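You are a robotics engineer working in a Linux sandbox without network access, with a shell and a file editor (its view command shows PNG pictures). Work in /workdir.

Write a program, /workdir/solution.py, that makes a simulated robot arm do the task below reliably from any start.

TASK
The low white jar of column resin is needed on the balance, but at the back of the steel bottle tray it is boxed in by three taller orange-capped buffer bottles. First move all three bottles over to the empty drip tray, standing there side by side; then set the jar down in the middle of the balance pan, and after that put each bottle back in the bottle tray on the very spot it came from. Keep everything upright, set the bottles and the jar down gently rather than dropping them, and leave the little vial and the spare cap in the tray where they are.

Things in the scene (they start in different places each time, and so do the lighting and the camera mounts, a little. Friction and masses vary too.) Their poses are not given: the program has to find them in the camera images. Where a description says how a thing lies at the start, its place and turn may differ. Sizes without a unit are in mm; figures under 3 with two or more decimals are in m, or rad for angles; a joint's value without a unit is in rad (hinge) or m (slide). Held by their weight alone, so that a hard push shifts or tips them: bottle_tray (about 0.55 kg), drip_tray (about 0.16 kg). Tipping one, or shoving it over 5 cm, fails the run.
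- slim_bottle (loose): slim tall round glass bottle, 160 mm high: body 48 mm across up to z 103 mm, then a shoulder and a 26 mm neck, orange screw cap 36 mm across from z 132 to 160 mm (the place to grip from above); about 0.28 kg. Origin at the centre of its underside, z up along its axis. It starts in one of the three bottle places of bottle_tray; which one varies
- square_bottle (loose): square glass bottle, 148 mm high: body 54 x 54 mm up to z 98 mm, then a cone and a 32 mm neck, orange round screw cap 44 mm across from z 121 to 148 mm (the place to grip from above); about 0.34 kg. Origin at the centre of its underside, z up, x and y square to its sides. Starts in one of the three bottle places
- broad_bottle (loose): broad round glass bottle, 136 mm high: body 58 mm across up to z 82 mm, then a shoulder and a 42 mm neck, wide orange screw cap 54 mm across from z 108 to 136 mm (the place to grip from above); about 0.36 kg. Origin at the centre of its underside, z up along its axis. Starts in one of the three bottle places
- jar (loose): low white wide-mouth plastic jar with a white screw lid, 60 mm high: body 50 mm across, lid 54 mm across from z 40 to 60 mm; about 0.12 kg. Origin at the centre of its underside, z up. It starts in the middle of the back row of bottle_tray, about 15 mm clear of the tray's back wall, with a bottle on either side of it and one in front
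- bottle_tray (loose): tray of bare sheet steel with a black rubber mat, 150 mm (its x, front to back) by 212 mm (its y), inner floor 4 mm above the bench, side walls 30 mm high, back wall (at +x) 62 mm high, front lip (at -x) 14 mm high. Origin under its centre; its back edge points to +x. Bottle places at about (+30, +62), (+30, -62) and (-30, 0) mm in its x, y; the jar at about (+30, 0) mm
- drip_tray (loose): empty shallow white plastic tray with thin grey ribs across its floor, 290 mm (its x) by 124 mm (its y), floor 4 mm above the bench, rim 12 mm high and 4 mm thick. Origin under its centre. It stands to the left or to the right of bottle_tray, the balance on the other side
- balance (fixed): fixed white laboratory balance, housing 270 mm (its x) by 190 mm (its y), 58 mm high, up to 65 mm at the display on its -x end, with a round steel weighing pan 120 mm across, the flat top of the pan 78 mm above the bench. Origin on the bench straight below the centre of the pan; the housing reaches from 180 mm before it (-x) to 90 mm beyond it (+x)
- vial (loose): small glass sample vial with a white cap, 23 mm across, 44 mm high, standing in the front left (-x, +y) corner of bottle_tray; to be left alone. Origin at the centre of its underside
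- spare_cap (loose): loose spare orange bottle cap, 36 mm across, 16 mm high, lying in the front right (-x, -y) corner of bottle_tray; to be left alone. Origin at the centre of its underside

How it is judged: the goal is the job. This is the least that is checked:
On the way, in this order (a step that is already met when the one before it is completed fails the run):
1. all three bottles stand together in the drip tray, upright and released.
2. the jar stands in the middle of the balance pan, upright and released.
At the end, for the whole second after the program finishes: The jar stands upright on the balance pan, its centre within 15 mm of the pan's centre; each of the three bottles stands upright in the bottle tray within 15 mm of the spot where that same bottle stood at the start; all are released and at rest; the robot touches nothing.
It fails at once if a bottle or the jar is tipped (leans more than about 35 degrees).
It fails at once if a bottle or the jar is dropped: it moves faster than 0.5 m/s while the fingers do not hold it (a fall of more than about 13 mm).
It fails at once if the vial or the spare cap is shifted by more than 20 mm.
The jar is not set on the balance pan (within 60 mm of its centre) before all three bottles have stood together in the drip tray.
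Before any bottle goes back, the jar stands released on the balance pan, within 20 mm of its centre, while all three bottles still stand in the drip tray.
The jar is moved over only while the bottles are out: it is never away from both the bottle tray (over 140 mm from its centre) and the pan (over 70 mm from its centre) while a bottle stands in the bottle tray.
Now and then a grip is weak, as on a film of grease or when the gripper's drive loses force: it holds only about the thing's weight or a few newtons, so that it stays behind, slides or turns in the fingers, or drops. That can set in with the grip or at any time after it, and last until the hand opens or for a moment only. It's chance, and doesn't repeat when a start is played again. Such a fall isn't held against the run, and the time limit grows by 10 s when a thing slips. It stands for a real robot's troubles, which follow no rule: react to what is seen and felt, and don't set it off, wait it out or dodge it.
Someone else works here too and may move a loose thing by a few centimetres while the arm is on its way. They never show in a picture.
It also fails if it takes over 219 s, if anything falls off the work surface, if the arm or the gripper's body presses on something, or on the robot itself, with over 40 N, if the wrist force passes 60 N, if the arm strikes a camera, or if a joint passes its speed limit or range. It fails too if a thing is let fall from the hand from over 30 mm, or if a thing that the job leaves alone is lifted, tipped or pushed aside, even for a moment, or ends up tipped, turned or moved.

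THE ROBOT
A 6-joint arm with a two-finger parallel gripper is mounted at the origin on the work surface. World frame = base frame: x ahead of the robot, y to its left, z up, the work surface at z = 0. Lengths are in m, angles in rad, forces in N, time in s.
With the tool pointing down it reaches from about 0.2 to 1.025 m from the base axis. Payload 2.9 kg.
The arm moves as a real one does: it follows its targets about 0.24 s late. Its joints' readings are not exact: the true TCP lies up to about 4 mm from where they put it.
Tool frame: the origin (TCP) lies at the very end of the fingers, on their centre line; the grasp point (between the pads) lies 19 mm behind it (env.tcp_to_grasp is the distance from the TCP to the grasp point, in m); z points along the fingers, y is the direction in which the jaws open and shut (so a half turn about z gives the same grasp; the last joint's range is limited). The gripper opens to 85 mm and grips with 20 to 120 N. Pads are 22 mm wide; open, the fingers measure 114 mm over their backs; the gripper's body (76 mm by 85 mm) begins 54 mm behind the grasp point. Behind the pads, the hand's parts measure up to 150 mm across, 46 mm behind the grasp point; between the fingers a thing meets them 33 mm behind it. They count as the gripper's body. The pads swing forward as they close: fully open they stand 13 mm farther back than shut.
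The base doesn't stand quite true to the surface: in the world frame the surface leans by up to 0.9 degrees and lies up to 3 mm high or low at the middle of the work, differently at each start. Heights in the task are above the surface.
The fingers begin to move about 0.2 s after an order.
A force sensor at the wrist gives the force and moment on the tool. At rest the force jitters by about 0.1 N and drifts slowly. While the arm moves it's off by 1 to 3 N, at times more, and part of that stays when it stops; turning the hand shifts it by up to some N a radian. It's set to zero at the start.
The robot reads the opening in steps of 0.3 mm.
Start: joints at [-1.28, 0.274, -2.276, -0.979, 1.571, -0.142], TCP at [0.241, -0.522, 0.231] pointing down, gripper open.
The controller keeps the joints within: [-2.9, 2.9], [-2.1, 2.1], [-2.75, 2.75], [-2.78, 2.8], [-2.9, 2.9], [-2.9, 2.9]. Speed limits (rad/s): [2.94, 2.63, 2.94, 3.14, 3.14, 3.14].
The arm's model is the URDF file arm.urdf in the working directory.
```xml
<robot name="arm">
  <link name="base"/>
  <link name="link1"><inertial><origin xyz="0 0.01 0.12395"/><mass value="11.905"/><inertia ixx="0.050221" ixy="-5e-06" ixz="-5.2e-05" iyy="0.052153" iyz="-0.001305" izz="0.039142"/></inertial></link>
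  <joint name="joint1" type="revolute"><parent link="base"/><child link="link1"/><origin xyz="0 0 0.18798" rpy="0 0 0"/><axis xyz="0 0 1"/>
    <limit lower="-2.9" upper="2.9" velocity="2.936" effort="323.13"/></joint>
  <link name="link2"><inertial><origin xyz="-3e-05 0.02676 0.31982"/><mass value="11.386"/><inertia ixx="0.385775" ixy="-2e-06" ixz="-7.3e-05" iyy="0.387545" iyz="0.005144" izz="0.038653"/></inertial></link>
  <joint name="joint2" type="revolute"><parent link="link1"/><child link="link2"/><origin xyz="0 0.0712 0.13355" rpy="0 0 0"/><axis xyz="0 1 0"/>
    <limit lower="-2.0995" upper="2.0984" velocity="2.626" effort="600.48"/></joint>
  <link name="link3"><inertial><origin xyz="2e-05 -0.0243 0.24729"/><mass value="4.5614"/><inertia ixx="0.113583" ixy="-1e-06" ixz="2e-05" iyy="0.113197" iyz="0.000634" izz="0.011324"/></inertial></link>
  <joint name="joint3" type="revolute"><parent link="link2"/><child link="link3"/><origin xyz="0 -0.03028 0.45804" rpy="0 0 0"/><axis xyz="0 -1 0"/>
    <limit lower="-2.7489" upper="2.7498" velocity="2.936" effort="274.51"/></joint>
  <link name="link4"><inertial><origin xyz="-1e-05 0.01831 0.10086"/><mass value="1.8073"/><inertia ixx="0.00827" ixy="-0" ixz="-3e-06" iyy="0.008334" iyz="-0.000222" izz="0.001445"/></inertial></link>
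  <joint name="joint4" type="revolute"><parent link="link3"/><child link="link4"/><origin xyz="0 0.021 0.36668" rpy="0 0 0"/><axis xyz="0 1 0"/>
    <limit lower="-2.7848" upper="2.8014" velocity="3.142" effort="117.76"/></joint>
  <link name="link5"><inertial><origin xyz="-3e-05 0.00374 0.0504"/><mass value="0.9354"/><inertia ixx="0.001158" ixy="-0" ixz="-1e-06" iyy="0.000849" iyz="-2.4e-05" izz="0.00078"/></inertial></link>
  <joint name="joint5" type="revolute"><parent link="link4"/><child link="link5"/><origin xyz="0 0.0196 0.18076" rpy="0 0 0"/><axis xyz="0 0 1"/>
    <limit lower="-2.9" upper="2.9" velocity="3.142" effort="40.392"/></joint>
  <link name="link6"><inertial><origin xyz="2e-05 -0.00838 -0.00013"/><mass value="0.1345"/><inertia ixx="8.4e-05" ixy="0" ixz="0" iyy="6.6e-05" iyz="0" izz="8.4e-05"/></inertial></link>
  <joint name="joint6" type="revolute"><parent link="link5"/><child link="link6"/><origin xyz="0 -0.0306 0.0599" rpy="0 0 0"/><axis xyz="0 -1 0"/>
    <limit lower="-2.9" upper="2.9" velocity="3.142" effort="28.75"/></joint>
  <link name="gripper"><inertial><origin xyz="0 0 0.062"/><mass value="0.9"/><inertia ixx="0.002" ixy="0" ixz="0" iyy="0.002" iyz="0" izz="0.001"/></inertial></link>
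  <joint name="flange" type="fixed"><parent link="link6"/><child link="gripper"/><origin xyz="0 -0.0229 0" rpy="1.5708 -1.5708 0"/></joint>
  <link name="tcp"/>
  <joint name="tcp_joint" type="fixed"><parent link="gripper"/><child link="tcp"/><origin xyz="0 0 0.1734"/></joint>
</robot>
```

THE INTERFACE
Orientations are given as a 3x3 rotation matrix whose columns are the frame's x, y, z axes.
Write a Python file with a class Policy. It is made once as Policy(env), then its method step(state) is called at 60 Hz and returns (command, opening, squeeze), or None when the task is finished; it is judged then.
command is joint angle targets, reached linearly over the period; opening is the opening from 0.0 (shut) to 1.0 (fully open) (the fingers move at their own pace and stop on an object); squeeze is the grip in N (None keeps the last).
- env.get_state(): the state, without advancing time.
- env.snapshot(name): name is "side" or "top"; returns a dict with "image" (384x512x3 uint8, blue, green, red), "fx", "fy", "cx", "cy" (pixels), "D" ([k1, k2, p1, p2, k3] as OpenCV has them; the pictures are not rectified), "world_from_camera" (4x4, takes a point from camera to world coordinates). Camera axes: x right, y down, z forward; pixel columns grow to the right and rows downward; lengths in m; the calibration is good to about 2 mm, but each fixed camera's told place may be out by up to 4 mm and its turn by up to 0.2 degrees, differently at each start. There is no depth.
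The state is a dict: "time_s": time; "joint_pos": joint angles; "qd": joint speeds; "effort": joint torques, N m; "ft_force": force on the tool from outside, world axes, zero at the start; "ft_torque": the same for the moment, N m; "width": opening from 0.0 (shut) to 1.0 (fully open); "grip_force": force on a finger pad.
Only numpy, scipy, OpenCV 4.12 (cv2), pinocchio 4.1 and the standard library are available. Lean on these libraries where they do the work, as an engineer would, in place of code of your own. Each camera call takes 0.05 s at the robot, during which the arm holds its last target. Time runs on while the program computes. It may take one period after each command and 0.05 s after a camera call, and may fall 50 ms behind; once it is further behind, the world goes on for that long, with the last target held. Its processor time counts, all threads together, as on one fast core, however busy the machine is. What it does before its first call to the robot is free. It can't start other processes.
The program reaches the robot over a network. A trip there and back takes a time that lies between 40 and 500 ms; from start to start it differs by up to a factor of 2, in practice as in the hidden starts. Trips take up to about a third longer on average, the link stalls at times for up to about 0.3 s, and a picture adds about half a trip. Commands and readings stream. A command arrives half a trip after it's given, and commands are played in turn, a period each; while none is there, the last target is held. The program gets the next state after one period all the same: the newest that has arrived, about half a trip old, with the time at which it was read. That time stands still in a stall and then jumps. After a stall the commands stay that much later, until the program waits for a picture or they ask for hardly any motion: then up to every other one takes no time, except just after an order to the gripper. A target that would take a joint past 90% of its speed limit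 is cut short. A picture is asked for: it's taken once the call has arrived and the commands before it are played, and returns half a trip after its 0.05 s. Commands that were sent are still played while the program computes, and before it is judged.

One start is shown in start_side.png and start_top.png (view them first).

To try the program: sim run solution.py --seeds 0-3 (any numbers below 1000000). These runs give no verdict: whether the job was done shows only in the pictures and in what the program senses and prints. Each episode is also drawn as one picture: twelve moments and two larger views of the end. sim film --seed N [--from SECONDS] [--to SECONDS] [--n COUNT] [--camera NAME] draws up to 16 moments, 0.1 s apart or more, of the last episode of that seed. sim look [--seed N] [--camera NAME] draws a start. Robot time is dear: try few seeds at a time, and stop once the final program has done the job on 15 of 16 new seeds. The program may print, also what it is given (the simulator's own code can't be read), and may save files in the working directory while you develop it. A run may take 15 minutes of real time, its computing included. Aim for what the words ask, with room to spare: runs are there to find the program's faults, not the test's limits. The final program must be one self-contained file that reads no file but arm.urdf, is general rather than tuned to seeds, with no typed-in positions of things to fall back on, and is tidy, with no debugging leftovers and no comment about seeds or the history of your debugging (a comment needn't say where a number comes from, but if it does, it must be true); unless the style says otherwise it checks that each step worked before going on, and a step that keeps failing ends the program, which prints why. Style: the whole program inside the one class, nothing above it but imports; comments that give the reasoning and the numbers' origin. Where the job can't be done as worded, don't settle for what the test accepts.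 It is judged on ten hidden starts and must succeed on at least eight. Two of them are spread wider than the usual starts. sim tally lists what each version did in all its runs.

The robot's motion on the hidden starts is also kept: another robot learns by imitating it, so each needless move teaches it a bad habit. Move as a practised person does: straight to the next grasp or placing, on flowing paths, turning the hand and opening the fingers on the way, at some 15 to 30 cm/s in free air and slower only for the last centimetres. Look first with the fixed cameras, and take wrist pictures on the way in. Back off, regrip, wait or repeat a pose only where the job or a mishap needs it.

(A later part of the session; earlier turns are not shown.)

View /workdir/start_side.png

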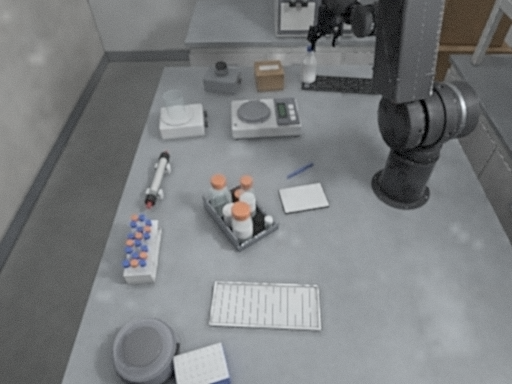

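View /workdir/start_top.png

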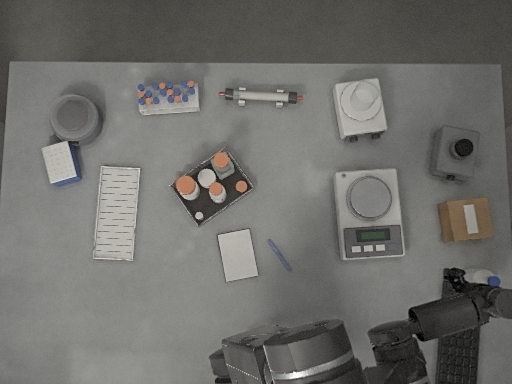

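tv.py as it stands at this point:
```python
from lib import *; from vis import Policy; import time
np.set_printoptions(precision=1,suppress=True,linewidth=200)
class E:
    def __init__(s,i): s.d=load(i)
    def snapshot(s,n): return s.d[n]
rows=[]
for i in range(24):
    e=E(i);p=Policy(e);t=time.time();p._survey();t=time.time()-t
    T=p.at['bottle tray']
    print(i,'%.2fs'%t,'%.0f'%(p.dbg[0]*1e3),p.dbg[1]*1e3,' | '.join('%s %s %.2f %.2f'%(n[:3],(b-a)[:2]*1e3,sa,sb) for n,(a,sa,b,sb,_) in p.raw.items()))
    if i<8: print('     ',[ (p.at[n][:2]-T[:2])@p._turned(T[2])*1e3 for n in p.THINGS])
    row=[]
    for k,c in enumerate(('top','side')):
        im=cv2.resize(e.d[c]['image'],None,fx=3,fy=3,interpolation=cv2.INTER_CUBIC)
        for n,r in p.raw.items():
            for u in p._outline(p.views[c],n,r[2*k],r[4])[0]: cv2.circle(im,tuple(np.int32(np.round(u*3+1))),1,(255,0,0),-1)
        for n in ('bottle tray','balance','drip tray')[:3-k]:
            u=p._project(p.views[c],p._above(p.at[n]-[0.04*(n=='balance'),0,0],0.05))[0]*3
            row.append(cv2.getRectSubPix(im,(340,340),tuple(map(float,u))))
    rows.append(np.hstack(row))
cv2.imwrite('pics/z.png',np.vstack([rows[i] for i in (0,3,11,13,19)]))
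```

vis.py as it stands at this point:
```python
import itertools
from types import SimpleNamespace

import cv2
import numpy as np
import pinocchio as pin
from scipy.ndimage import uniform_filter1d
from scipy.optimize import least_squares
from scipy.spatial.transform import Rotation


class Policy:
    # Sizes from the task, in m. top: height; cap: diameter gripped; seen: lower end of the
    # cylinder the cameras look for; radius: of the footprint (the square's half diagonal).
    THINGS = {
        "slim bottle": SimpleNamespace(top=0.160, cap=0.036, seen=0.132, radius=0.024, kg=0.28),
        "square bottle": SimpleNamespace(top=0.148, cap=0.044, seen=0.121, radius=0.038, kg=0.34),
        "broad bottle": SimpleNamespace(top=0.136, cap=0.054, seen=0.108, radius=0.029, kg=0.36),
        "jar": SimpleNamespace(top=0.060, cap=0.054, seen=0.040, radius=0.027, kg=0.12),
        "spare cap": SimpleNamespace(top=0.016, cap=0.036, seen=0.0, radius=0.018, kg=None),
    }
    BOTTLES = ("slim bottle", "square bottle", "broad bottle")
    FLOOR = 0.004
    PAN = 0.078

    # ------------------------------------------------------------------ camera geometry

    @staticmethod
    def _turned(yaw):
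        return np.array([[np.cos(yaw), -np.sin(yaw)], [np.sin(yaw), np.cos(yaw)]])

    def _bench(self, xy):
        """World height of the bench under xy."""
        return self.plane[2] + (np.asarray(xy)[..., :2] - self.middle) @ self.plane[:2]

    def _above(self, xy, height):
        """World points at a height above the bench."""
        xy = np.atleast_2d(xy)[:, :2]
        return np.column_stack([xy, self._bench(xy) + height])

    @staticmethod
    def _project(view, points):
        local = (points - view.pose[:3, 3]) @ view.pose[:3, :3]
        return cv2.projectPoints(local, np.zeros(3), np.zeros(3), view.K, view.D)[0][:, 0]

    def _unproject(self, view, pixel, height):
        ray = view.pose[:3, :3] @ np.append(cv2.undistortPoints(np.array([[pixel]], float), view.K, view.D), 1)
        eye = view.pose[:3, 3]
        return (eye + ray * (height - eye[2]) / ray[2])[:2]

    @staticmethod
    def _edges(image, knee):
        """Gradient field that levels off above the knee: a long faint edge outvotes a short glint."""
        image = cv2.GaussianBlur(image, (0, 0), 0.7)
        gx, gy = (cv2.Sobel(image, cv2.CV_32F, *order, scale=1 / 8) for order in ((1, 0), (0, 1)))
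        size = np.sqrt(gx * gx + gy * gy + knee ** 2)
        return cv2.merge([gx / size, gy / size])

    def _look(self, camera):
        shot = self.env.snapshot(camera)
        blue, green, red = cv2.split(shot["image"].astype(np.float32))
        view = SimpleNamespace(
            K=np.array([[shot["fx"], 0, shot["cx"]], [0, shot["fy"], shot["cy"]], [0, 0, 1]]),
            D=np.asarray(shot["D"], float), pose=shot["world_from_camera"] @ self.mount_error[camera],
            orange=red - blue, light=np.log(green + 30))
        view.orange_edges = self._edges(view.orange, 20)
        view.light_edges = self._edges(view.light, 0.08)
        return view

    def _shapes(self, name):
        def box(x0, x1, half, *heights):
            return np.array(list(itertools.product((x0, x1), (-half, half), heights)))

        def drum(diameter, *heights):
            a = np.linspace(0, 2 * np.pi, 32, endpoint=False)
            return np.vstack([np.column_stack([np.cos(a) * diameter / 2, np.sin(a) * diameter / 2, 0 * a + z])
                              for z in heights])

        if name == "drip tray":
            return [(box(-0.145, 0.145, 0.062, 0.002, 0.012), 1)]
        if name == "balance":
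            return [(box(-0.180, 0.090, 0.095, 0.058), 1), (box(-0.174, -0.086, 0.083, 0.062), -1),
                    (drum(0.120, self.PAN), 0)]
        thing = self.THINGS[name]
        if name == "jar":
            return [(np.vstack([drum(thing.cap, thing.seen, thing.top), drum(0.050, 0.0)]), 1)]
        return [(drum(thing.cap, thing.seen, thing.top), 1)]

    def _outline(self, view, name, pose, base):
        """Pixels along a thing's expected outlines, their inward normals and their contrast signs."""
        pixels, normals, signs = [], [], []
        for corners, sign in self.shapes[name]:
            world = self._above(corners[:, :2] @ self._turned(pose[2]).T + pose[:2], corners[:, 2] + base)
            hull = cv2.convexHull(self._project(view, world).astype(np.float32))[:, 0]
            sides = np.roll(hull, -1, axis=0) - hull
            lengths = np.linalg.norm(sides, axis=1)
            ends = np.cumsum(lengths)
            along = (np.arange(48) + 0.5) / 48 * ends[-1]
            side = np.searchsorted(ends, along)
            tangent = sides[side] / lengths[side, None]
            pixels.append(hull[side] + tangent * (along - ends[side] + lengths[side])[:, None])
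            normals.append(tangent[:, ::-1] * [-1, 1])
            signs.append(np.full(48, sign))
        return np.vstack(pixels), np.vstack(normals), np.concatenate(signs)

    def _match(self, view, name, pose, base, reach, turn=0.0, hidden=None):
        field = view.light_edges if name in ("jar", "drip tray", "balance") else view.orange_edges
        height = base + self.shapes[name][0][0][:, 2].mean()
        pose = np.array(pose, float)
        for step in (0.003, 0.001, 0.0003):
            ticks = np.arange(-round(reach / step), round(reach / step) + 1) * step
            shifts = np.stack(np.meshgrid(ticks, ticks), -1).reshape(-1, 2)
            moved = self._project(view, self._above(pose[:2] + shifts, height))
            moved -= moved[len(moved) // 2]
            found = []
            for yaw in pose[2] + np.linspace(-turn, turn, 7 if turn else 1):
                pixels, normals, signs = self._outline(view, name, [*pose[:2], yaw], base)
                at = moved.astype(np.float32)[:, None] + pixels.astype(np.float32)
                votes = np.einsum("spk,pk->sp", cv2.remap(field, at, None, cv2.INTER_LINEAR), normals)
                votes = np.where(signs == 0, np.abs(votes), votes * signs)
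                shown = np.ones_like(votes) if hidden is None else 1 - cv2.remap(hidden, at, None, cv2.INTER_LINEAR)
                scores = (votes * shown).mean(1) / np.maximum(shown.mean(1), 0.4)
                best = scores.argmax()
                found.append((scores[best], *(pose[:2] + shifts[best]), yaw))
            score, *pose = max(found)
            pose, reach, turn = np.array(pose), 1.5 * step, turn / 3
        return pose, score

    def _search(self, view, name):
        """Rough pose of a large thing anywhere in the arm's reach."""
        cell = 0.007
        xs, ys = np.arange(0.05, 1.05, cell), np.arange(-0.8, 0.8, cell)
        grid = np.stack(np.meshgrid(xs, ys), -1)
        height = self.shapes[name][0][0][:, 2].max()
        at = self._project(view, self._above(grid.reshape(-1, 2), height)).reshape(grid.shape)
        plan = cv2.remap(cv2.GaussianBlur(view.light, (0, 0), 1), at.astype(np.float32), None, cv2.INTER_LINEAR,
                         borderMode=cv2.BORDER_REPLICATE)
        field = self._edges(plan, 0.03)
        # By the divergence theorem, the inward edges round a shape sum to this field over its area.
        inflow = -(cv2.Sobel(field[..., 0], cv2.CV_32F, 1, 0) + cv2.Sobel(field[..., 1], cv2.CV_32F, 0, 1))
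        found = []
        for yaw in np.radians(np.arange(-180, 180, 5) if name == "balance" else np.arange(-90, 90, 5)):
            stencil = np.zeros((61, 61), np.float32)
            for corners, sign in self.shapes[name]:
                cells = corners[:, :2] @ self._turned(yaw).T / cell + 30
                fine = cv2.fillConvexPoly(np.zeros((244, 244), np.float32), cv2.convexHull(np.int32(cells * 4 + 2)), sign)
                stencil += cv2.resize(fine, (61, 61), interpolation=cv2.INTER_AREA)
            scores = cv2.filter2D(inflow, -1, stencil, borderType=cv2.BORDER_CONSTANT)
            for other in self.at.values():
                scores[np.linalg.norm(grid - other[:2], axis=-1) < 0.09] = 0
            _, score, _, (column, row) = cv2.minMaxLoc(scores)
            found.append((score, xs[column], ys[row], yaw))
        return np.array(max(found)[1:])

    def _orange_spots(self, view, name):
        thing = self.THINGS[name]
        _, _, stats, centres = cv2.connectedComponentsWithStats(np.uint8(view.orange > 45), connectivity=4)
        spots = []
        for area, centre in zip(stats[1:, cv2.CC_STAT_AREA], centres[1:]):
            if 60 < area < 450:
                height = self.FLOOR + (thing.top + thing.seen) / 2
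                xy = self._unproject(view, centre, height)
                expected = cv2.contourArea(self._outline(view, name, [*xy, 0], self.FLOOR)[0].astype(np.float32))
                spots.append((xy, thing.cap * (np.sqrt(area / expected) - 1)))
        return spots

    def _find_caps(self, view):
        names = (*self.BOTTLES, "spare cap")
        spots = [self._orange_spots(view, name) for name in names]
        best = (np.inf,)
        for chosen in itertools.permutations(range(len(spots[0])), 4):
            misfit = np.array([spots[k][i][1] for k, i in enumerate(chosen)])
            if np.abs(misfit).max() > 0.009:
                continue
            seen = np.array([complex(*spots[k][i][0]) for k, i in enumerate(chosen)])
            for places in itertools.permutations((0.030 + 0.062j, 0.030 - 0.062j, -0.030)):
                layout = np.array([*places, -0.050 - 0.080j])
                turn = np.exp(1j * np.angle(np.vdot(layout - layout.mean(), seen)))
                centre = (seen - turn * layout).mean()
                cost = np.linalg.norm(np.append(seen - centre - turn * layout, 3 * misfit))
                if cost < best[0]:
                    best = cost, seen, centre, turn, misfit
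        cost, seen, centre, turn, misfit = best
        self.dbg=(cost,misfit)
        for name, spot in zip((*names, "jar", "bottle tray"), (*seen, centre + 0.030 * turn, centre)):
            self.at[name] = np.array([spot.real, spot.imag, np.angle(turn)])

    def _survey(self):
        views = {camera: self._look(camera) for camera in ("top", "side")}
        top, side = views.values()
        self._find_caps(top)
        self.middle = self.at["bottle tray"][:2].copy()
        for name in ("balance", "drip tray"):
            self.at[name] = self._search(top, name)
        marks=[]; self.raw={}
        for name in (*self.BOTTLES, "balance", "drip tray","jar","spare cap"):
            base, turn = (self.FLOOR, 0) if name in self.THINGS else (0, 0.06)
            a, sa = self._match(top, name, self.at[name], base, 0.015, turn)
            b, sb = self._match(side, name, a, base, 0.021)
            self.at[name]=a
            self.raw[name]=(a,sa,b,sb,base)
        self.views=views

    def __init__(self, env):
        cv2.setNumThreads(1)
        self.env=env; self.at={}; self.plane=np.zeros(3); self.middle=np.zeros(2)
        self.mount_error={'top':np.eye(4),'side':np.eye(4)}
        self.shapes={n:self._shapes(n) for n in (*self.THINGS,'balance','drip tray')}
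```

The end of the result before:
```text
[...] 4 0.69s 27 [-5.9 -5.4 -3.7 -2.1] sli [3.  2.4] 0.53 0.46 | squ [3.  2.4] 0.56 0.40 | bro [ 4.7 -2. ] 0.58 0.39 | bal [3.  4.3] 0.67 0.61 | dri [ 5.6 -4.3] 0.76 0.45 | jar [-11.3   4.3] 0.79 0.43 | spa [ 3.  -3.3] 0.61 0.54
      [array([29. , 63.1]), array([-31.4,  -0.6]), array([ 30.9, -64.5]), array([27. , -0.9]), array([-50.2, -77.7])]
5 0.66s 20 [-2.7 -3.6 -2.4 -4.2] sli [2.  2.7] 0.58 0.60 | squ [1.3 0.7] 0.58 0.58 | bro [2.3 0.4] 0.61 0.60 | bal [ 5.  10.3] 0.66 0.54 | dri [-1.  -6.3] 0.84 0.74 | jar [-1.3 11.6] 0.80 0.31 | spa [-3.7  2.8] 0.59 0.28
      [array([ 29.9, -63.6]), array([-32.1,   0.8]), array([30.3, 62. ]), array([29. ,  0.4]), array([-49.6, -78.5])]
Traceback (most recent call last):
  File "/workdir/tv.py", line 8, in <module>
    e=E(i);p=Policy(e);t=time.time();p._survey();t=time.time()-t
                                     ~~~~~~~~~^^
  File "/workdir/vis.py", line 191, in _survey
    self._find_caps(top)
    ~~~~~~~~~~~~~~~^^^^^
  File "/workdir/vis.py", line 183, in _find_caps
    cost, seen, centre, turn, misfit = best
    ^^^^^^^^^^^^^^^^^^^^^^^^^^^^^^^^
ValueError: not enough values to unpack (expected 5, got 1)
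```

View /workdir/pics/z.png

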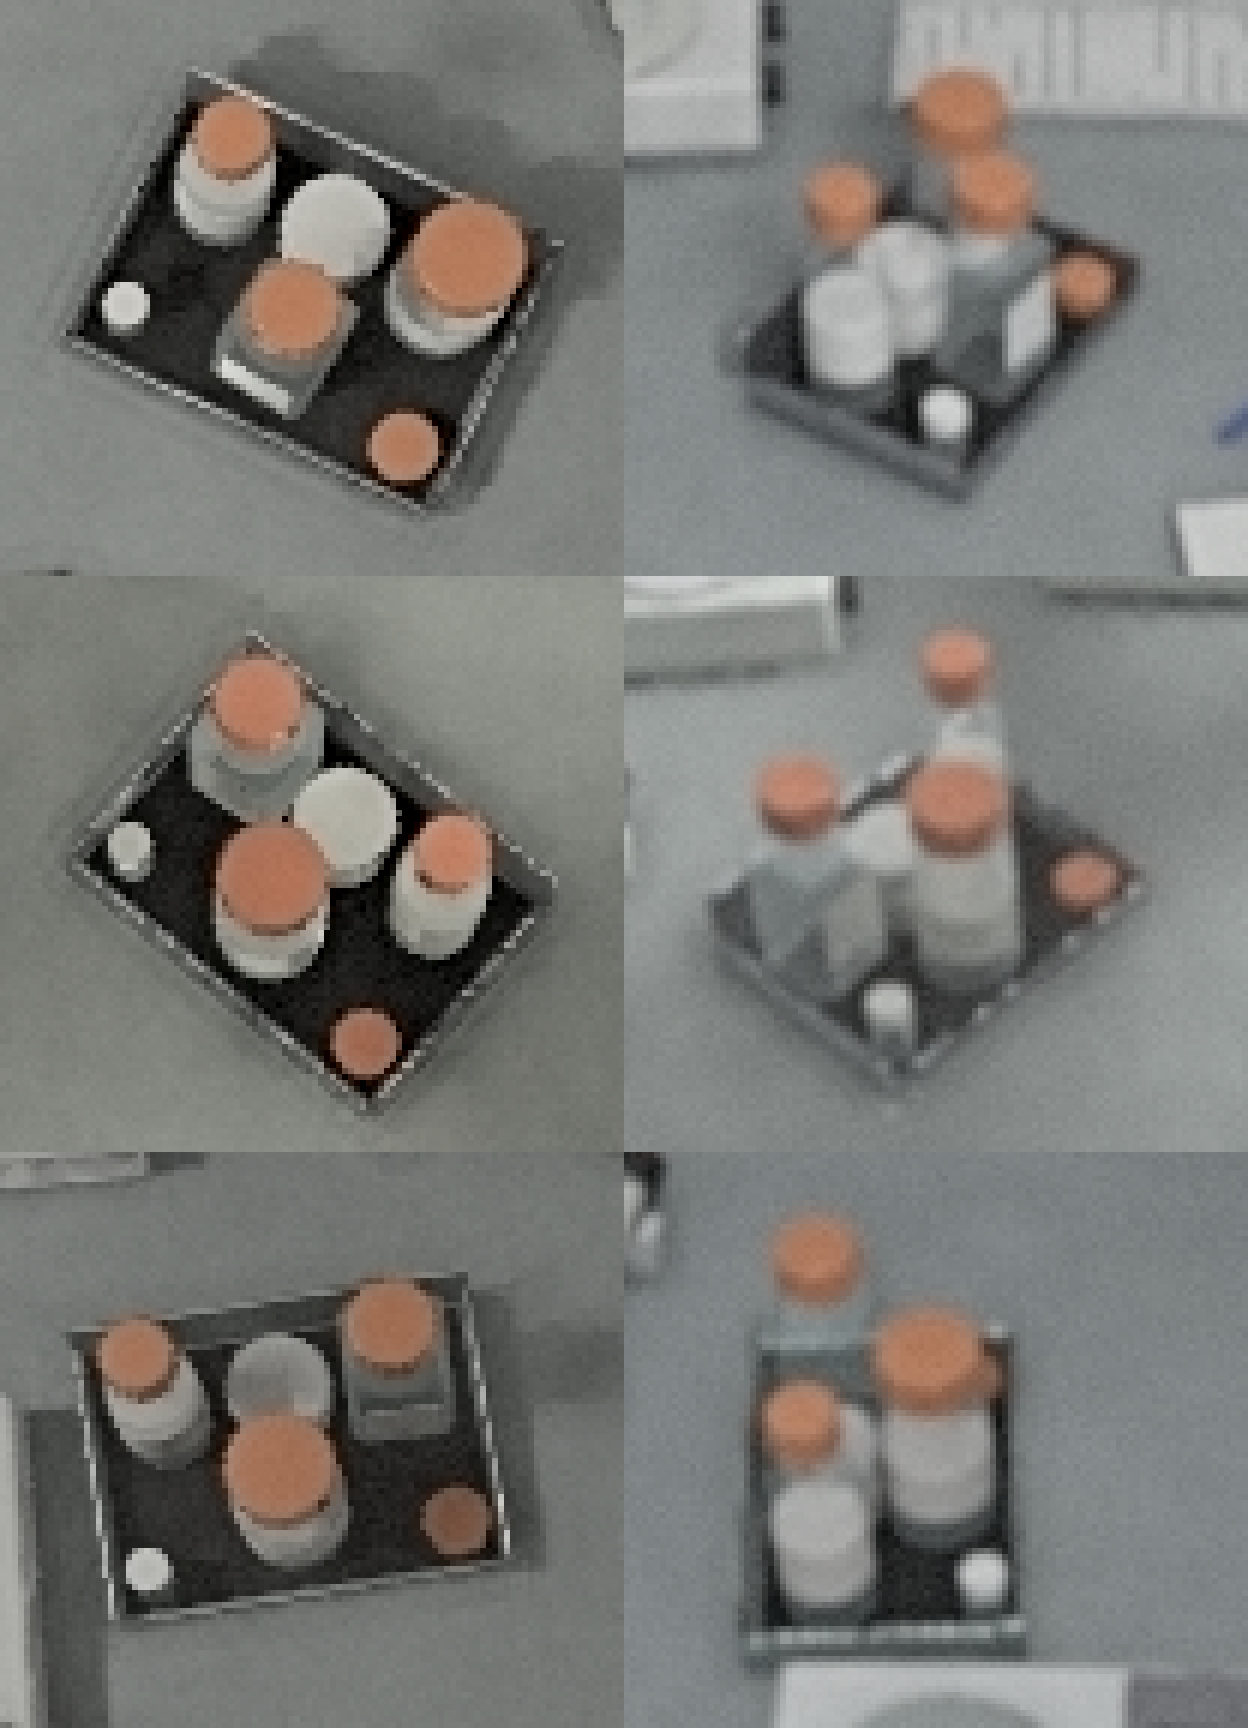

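```bash
cd /workdir; python3 - <<'E'
s=open('vis.py').read()
s=s.replace('''        _, _, stats, centres = cv2.connectedComponentsWithStats(np.uint8(view.orange > 45), connectivity=4)
        spots = []
        for area, centre in zip(stats[1:, cv2.CC_STAT_AREA], centres[1:]):
            if 60 < area < 450:
''','''        _, labels, stats, centres = cv2.connectedComponentsWithStats(np.uint8(view.orange > 30), connectivity=4)
        spots = []
        for label, centre in enumerate(centres):
            if 60 < stats[label, cv2.CC_STAT_AREA] < 500:
                values = view.orange[labels == label]
                area = np.sum(values > np.percentile(values, 80) / 2)
''').replace("orange=red - blue,","orange=red - blue - np.median((red - blue)[::8, ::8]),").replace("-0.050 - 0.080j","-0.050 - 0.078j")
open('vis.py','w').write(s)
E
python3 tv.py; python3 -m cProfile -s tottime tv.py | grep -A12 tottime
```

View /workdir/pics/z.png

```text
0 0.71s 10 [-1.6 -1.7 -1.5 -1.3] sli [-8. -1.] 0.61 0.58 | squ [-8.   0.7] 0.61 0.49 | bro [-5.6  0.6] 0.62 0.46 | bal [-5.8 -2.3] 0.64 0.54 | dri [-4.7  1.1] 0.87 0.64 | jar [-7.   0.3] 0.78 0.57 | spa [-7.4 -1.6] 0.61 0.56
      [array([29.8, 62.7]), array([-31.2,   1. ]), array([ 29.9, -63.9]), array([32.4,  2.6]), array([-49.1, -77.8])]
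1 0.71s 14 [-1.9 -2.9 -2.  -1.8] sli [ 1.3 -7.6] 0.64 0.60 | squ [ 2.3 -8.6] 0.66 0.61 | bro [ 1.  -9.3] 0.66 0.58 | bal [ 3.3 -5.7] 0.72 0.59 | dri [  2.6 -13. ] 0.86 0.68 | jar [  3.  -10.6] 0.75 0.50 | spa [  8.2 -26.2] 0.65 0.32
      [array([ 30.4, -63.3]), array([29.2, 61.9]), array([-32.2,  -1.2]), array([28.6, -1.2]), array([-48.1, -75.7])]
2 0.72s 15 [-2.2 -3.2 -2.5 -1.6] sli [-2.7  7.3] 0.56 0.51 | squ [-0.7  4.3] 0.59 0.61 | bro [1.7 5.3] 0.59 0.53 | bal [2.6 6.7] 0.61 0.53 | dri [1.  8.3] 0.90 0.64 | jar [4.6 7. ] 0.77 0.38 | spa [0.7 5.3] 0.59 0.59
      [array([-31.6,   2. ]), array([29.5, 62. ]), array([ 29.5, -63.5]), array([28. ,  0.8]), array([-49.5, -77.8])]
3 0.75s 12 [-1.2 -2.6 -2.  -1.6] sli [-0.4  1.7] 0.60 0.57 | squ [-1.4  0.3] 0.61 0.60 | bro [-1.3 -1. ] 0.62 0.56 | bal [2.6 9.7] 0.55 0.48 | dri [-2.3  0. ] 0.85 0.67 | jar [-3. -5.] 0.85 0.41 | spa [26.5 26.5] 0.55 0.27
      [array([-31.5,  -1. ]), array([ 29.6, -62.3]), array([30.3, 63.4]), array([31.5,  0.7]), array([-49.3, -76.5])]
4 0.76s 13 [-3.  -2.3 -2.  -0.7] sli [3. 3.] 0.53 0.46 | squ [3.3 2.4] 0.56 0.40 | bro [ 4.6 -2.3] 0.58 0.39 | bal [3.  4.3] 0.67 0.61 | dri [ 5.6 -4.3] 0.76 0.45 | jar [-11.3   4. ] 0.79 0.43 | spa [ 3.3 -3. ] 0.61 0.54
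      [array([29.2, 63.4]), array([-31.5,  -0.4]), array([ 30.8, -64. ]), array([27. , -0.5]), array([-50.3, -77.5])]
5 0.69s 11 [-1.4 -2.5 -1.9 -1.2] sli [2.  2.7] 0.58 0.60 | squ [1.7 0.3] 0.58 0.58 | bro [2.3 0.3] 0.61 0.60 | bal [ 5.  10.3] 0.66 0.54 | dri [-1.  -6.3] 0.84 0.74 | jar [-1.3 11.9] 0.80 0.30 | spa [-4.   3.3] 0.59 0.28
      [array([ 30. , -63.5]), array([-31.8,   1.4]), array([31.1, 62.4]), array([29.3,  1.3]), array([-49.6, -77.9])]
6 0.69s 12 [-0.9 -2.6 -1.2 -2.3] sli [-0.3 -3. ] 0.52 0.51 | squ [ 1.7 -2.3] 0.57 0.55 | bro [ 1.3 -1.6] 0.56 0.54 | bal [1. 3.] 0.63 0.54 | dri [ 1.4 -2.3] 0.80 0.72 | jar [-2.3  0.3] 0.82 0.48 | spa [-9.  -0.4] 0.44 0.18
      [array([-31.5,  -2.5]), array([31.4, 63.5]), array([ 29.2, -62. ]), array([30.3,  1.3]), array([-49.8, -77.9])]
7 0.67s 15 [-2.5 -2.8 -3.1 -1.2] sli [ 0.7 -1. ] 0.56 0.47 | squ [ 2.7 -3.3] 0.57 0.55 | bro [ 2.7 -1.7] 0.60 0.47 | bal [2.7 2. ] 0.62 0.56 | dri [1.3 0.3] 0.83 0.64 | jar [2.7 5.9] 0.78 0.42 | spa [ 4. -3.] 0.59 0.53
      [array([-32.4,   0.8]), array([29.8, 61.9]), array([ 29.7, -62.9]), array([30.1,  1.8]), array([-49.9, -77.2])]
8 0.68s 8 [-1.4 -1.3 -0.6 -1.4] sli [-2. -6.] 0.58 0.48 | squ [-2.3 -5. ] 0.59 0.53 | bro [-4.3 -5.7] 0.58 0.50 | bal [-3.  -5.3] 0.58 0.53 | dri [-3. -6.] 0.83 0.65 | jar [ -0.4 -10.9] 0.76 0.60 | spa [  4.9 -26.5] 0.58 0.32
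9 0.69s 17 [-2.8 -2.5 -2.8 -2. ] sli [-5.3 10.3] 0.60 0.56 | squ [-5.3  9.4] 0.61 0.52 | bro [-4.3  9.6] 0.61 0.56 | bal [ 0.  14.3] 0.60 0.47 | dri [-5.3  3.7] 0.78 0.68 | jar [-3.4 11.3] 0.73 0.41 | spa [-11.    6.7] 0.61 0.33
10 0.75s 11 [-1.1 -2.5 -1.9 -0.9] sli [-3.6  5.3] 0.55 0.48 | squ [-1.6  5. ] 0.58 0.53 | bro [-2.3  4.6] 0.57 0.53 | bal [-3.   4.3] 0.66 0.53 | dri [0.  4.7] 0.83 0.64 | jar [-1.  8.] 0.81 0.44 | spa [-2.7  2. ] 0.56 0.48
11 0.73s 13 [-1.1 -2.5 -2.7 -2.1] sli [ 7.3 -3.6] 0.61 0.50 | squ [ 8. -1.] 0.60 0.49 | bro [ 7.3 -2.3] 0.57 0.46 | bal [10.   4.4] 0.73 0.56 | dri [8.7 0.3] 0.80 0.62 | jar [19.7  8. ] 0.76 0.30 | spa [ 8.  -3.3] 0.57 0.46
12 0.72s 14 [-1.4 -3.3 -1.8 -1.6] sli [ 0. -4.] 0.56 0.41 | squ [ 1.  -4.7] 0.60 0.43 | bro [ 1.3 -5. ] 0.60 0.36 | bal [-1.6  4.6] 0.67 0.61 | dri [ -0.3 -15. ] 0.80 0.45 | jar [ 6.  -2.3] 0.74 0.32 | spa [ 26.5 -22.2] 0.62 0.17
13 0.69s 18 [-2.7 -3.3 -1.7 -3.7] sli [-5.7 -3.4] 0.51 0.55 | squ [-7.7 -1. ] 0.54 0.56 | bro [-7.  -3.3] 0.53 0.52 | bal [-6.7 -0.7] 0.62 0.50 | dri [-6.7 -1.7] 0.84 0.69 | jar [  3.3 -12.6] 0.71 0.53 | spa [ 26.5 -26.5] 0.41 0.34
14 0.68s 20 [-3.4 -3.7 -3.4 -2.2] sli [ 3.6 -8.3] 0.51 0.46 | squ [  4.  -10.6] 0.52 0.51 | bro [ 3.3 -9.6] 0.54 0.52 | bal [5.3 0.7] 0.60 0.54 | dri [ 4.4 -6.3] 0.85 0.66 | jar [ 11.6 -21.6] 0.73 0.65 | spa [ -1.3 -18.7] 0.53 0.09
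15 0.70s 15 [-2.7 -2.5 -2.9 -1.9] sli [-3.7 -0.3] 0.54 0.41 | squ [-4.  2.] 0.55 0.41 | bro [-1.3  0.3] 0.54 0.43 | bal [-2.3  9.7] 0.60 0.55 | dri [-1.7 -4.3] 0.84 0.76 | jar [-4.   4.7] 0.73 0.46 | spa [-5. -2.] 0.52 0.46
16 0.70s 13 [-1.9 -2.5 -2.4 -1.4] sli [ 4.  -2.7] 0.57 0.41 | squ [ 4.7 -4.7] 0.60 0.46 | bro [ 5.3 -7. ] 0.61 0.47 | bal [4.  5.3] 0.63 0.58 | dri [  8.  -14.7] 0.78 0.48 | jar [ 4.6 -9.6] 0.81 0.62 | spa [ 11.9 -26.5] 0.62 0.15
17 0.71s 12 [-0.9 -2.8 -1.7 -1.2] sli [  4.6 -10. ] 0.55 0.48 | squ [  5.3 -11.3] 0.58 0.57 | bro [ 5.  -7.4] 0.57 0.46 | bal [ 6.7 -6.3] 0.63 0.55 | dri [  5. -14.] 0.77 0.65 | jar [ 5.7 -4. ] 0.89 0.57 | spa [  4.4 -10.3] 0.54 0.56
18 0.75s 13 [-1.2 -2.4 -2.8 -1.6] sli [-3. -1.] 0.61 0.46 | squ [-0.4 -2.3] 0.63 0.58 | bro [-0.7 -2. ] 0.60 0.46 | bal [1.3 9. ] 0.68 0.57 | dri [-2.  -1.3] 0.86 0.76 | jar [-1.6 -1. ] 0.69 0.33 | spa [ 0.  -1.7] 0.57 0.52
19 0.85s 13 [-2.2 -2.6 -2.4 -1.3] sli [ 2. -9.] 0.56 0.45 | squ [ 1.7 -8.7] 0.56 0.42 | bro [  2.4 -10.3] 0.54 0.45 | bal [2.4 2.9] 0.60 0.48 | dri [ 2.3 -8.7] 0.88 0.72 | jar [  4.3 -10.3] 0.74 0.41 | spa [  2.3 -11.3] 0.56 0.42
20 0.80s 13 [-1.5 -2.8 -2.  -1.4] sli [ 3.7 -4.7] 0.60 0.56 | squ [ 3.7 -4. ] 0.61 0.56 | bro [ 4.6 -3.3] 0.62 0.57 | bal [5.6 0. ] 0.60 0.57 | dri [4.7 0. ] 0.86 0.70 | jar [-13.7  -6.6] 0.77 0.41 | spa [ 0.4 -6. ] 0.61 0.55
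21 0.86s 19 [-2.3 -4.1 -2.9 -2.9] sli [-8.7 -3.7] 0.50 0.57 | squ [-8.7 -4.4] 0.51 0.57 | bro [-9. -5.] 0.50 0.58 | bal [-6.  -1.7] 0.54 0.47 | dri [-9.  -9.4] 0.70 0.61 | jar [-12.    3.7] 0.78 0.35 | spa [-14.3 -11. ] 0.47 0.47
22 0.78s 17 [-2.6 -3.1 -3.  -1.6] sli [-2.  3.] 0.60 0.50 | squ [-1.3  2.3] 0.59 0.53 | bro [-2.4  1.4] 0.61 0.50 | bal [2.4 5.7] 0.63 0.45 | dri [-2.3 -0.7] 0.85 0.77 | jar [ 1.4 -4.5] 0.70 0.58 | spa [ 26.5 -26.5] 0.61 0.28
23 0.82s 13 [-1.7 -2.4 -2.2 -2.2] sli [-2.3 -4. ] 0.56 0.48 | squ [-1.7 -1.4] 0.58 0.49 | bro [ 0.  -7.7] 0.59 0.42 | bal [-2.3  4.3] 0.63 0.50 | dri [-3.3 -9.3] 0.81 0.54 | jar [-0.3 -3.6] 0.71 0.53 | spa [-2.6 -4. ] 0.49 0.48
   ncalls  tottime  percall  cumtime  percall filename:lineno(function)
    30172    7.599    0.000    7.599    0.000 {method 'reduce' of 'numpy.ufunc' objects}
     2592    4.491    0.002    4.491    0.002 {filter2D}
       48    3.328    0.069   17.556    0.366 vis.py:129(_search)
    20926    1.120    0.000    8.750    0.000 _linalg.py:2623(norm)
     5032    0.518    0.000    0.518    0.000 {projectPoints}
      336    0.271    0.001    1.082    0.003 vis.py:106(_match)
     6096    0.257    0.000    0.257    0.000 {resize}
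     2608    0.149    0.000    0.530    0.000 vis.py:89(_outline)
    93/89    0.139    0.001    0.144    0.002 {built-in method _imp.create_dynamic}
    18800    0.121    0.000    0.121    0.000 {built-in method numpy.zeros}
     1920    0.113    0.000    0.113    0.000 {remap}
     1872    0.111    0.000    0.111    0.000 {built-in method numpy._core._multiarray_umath.c_einsum}
```

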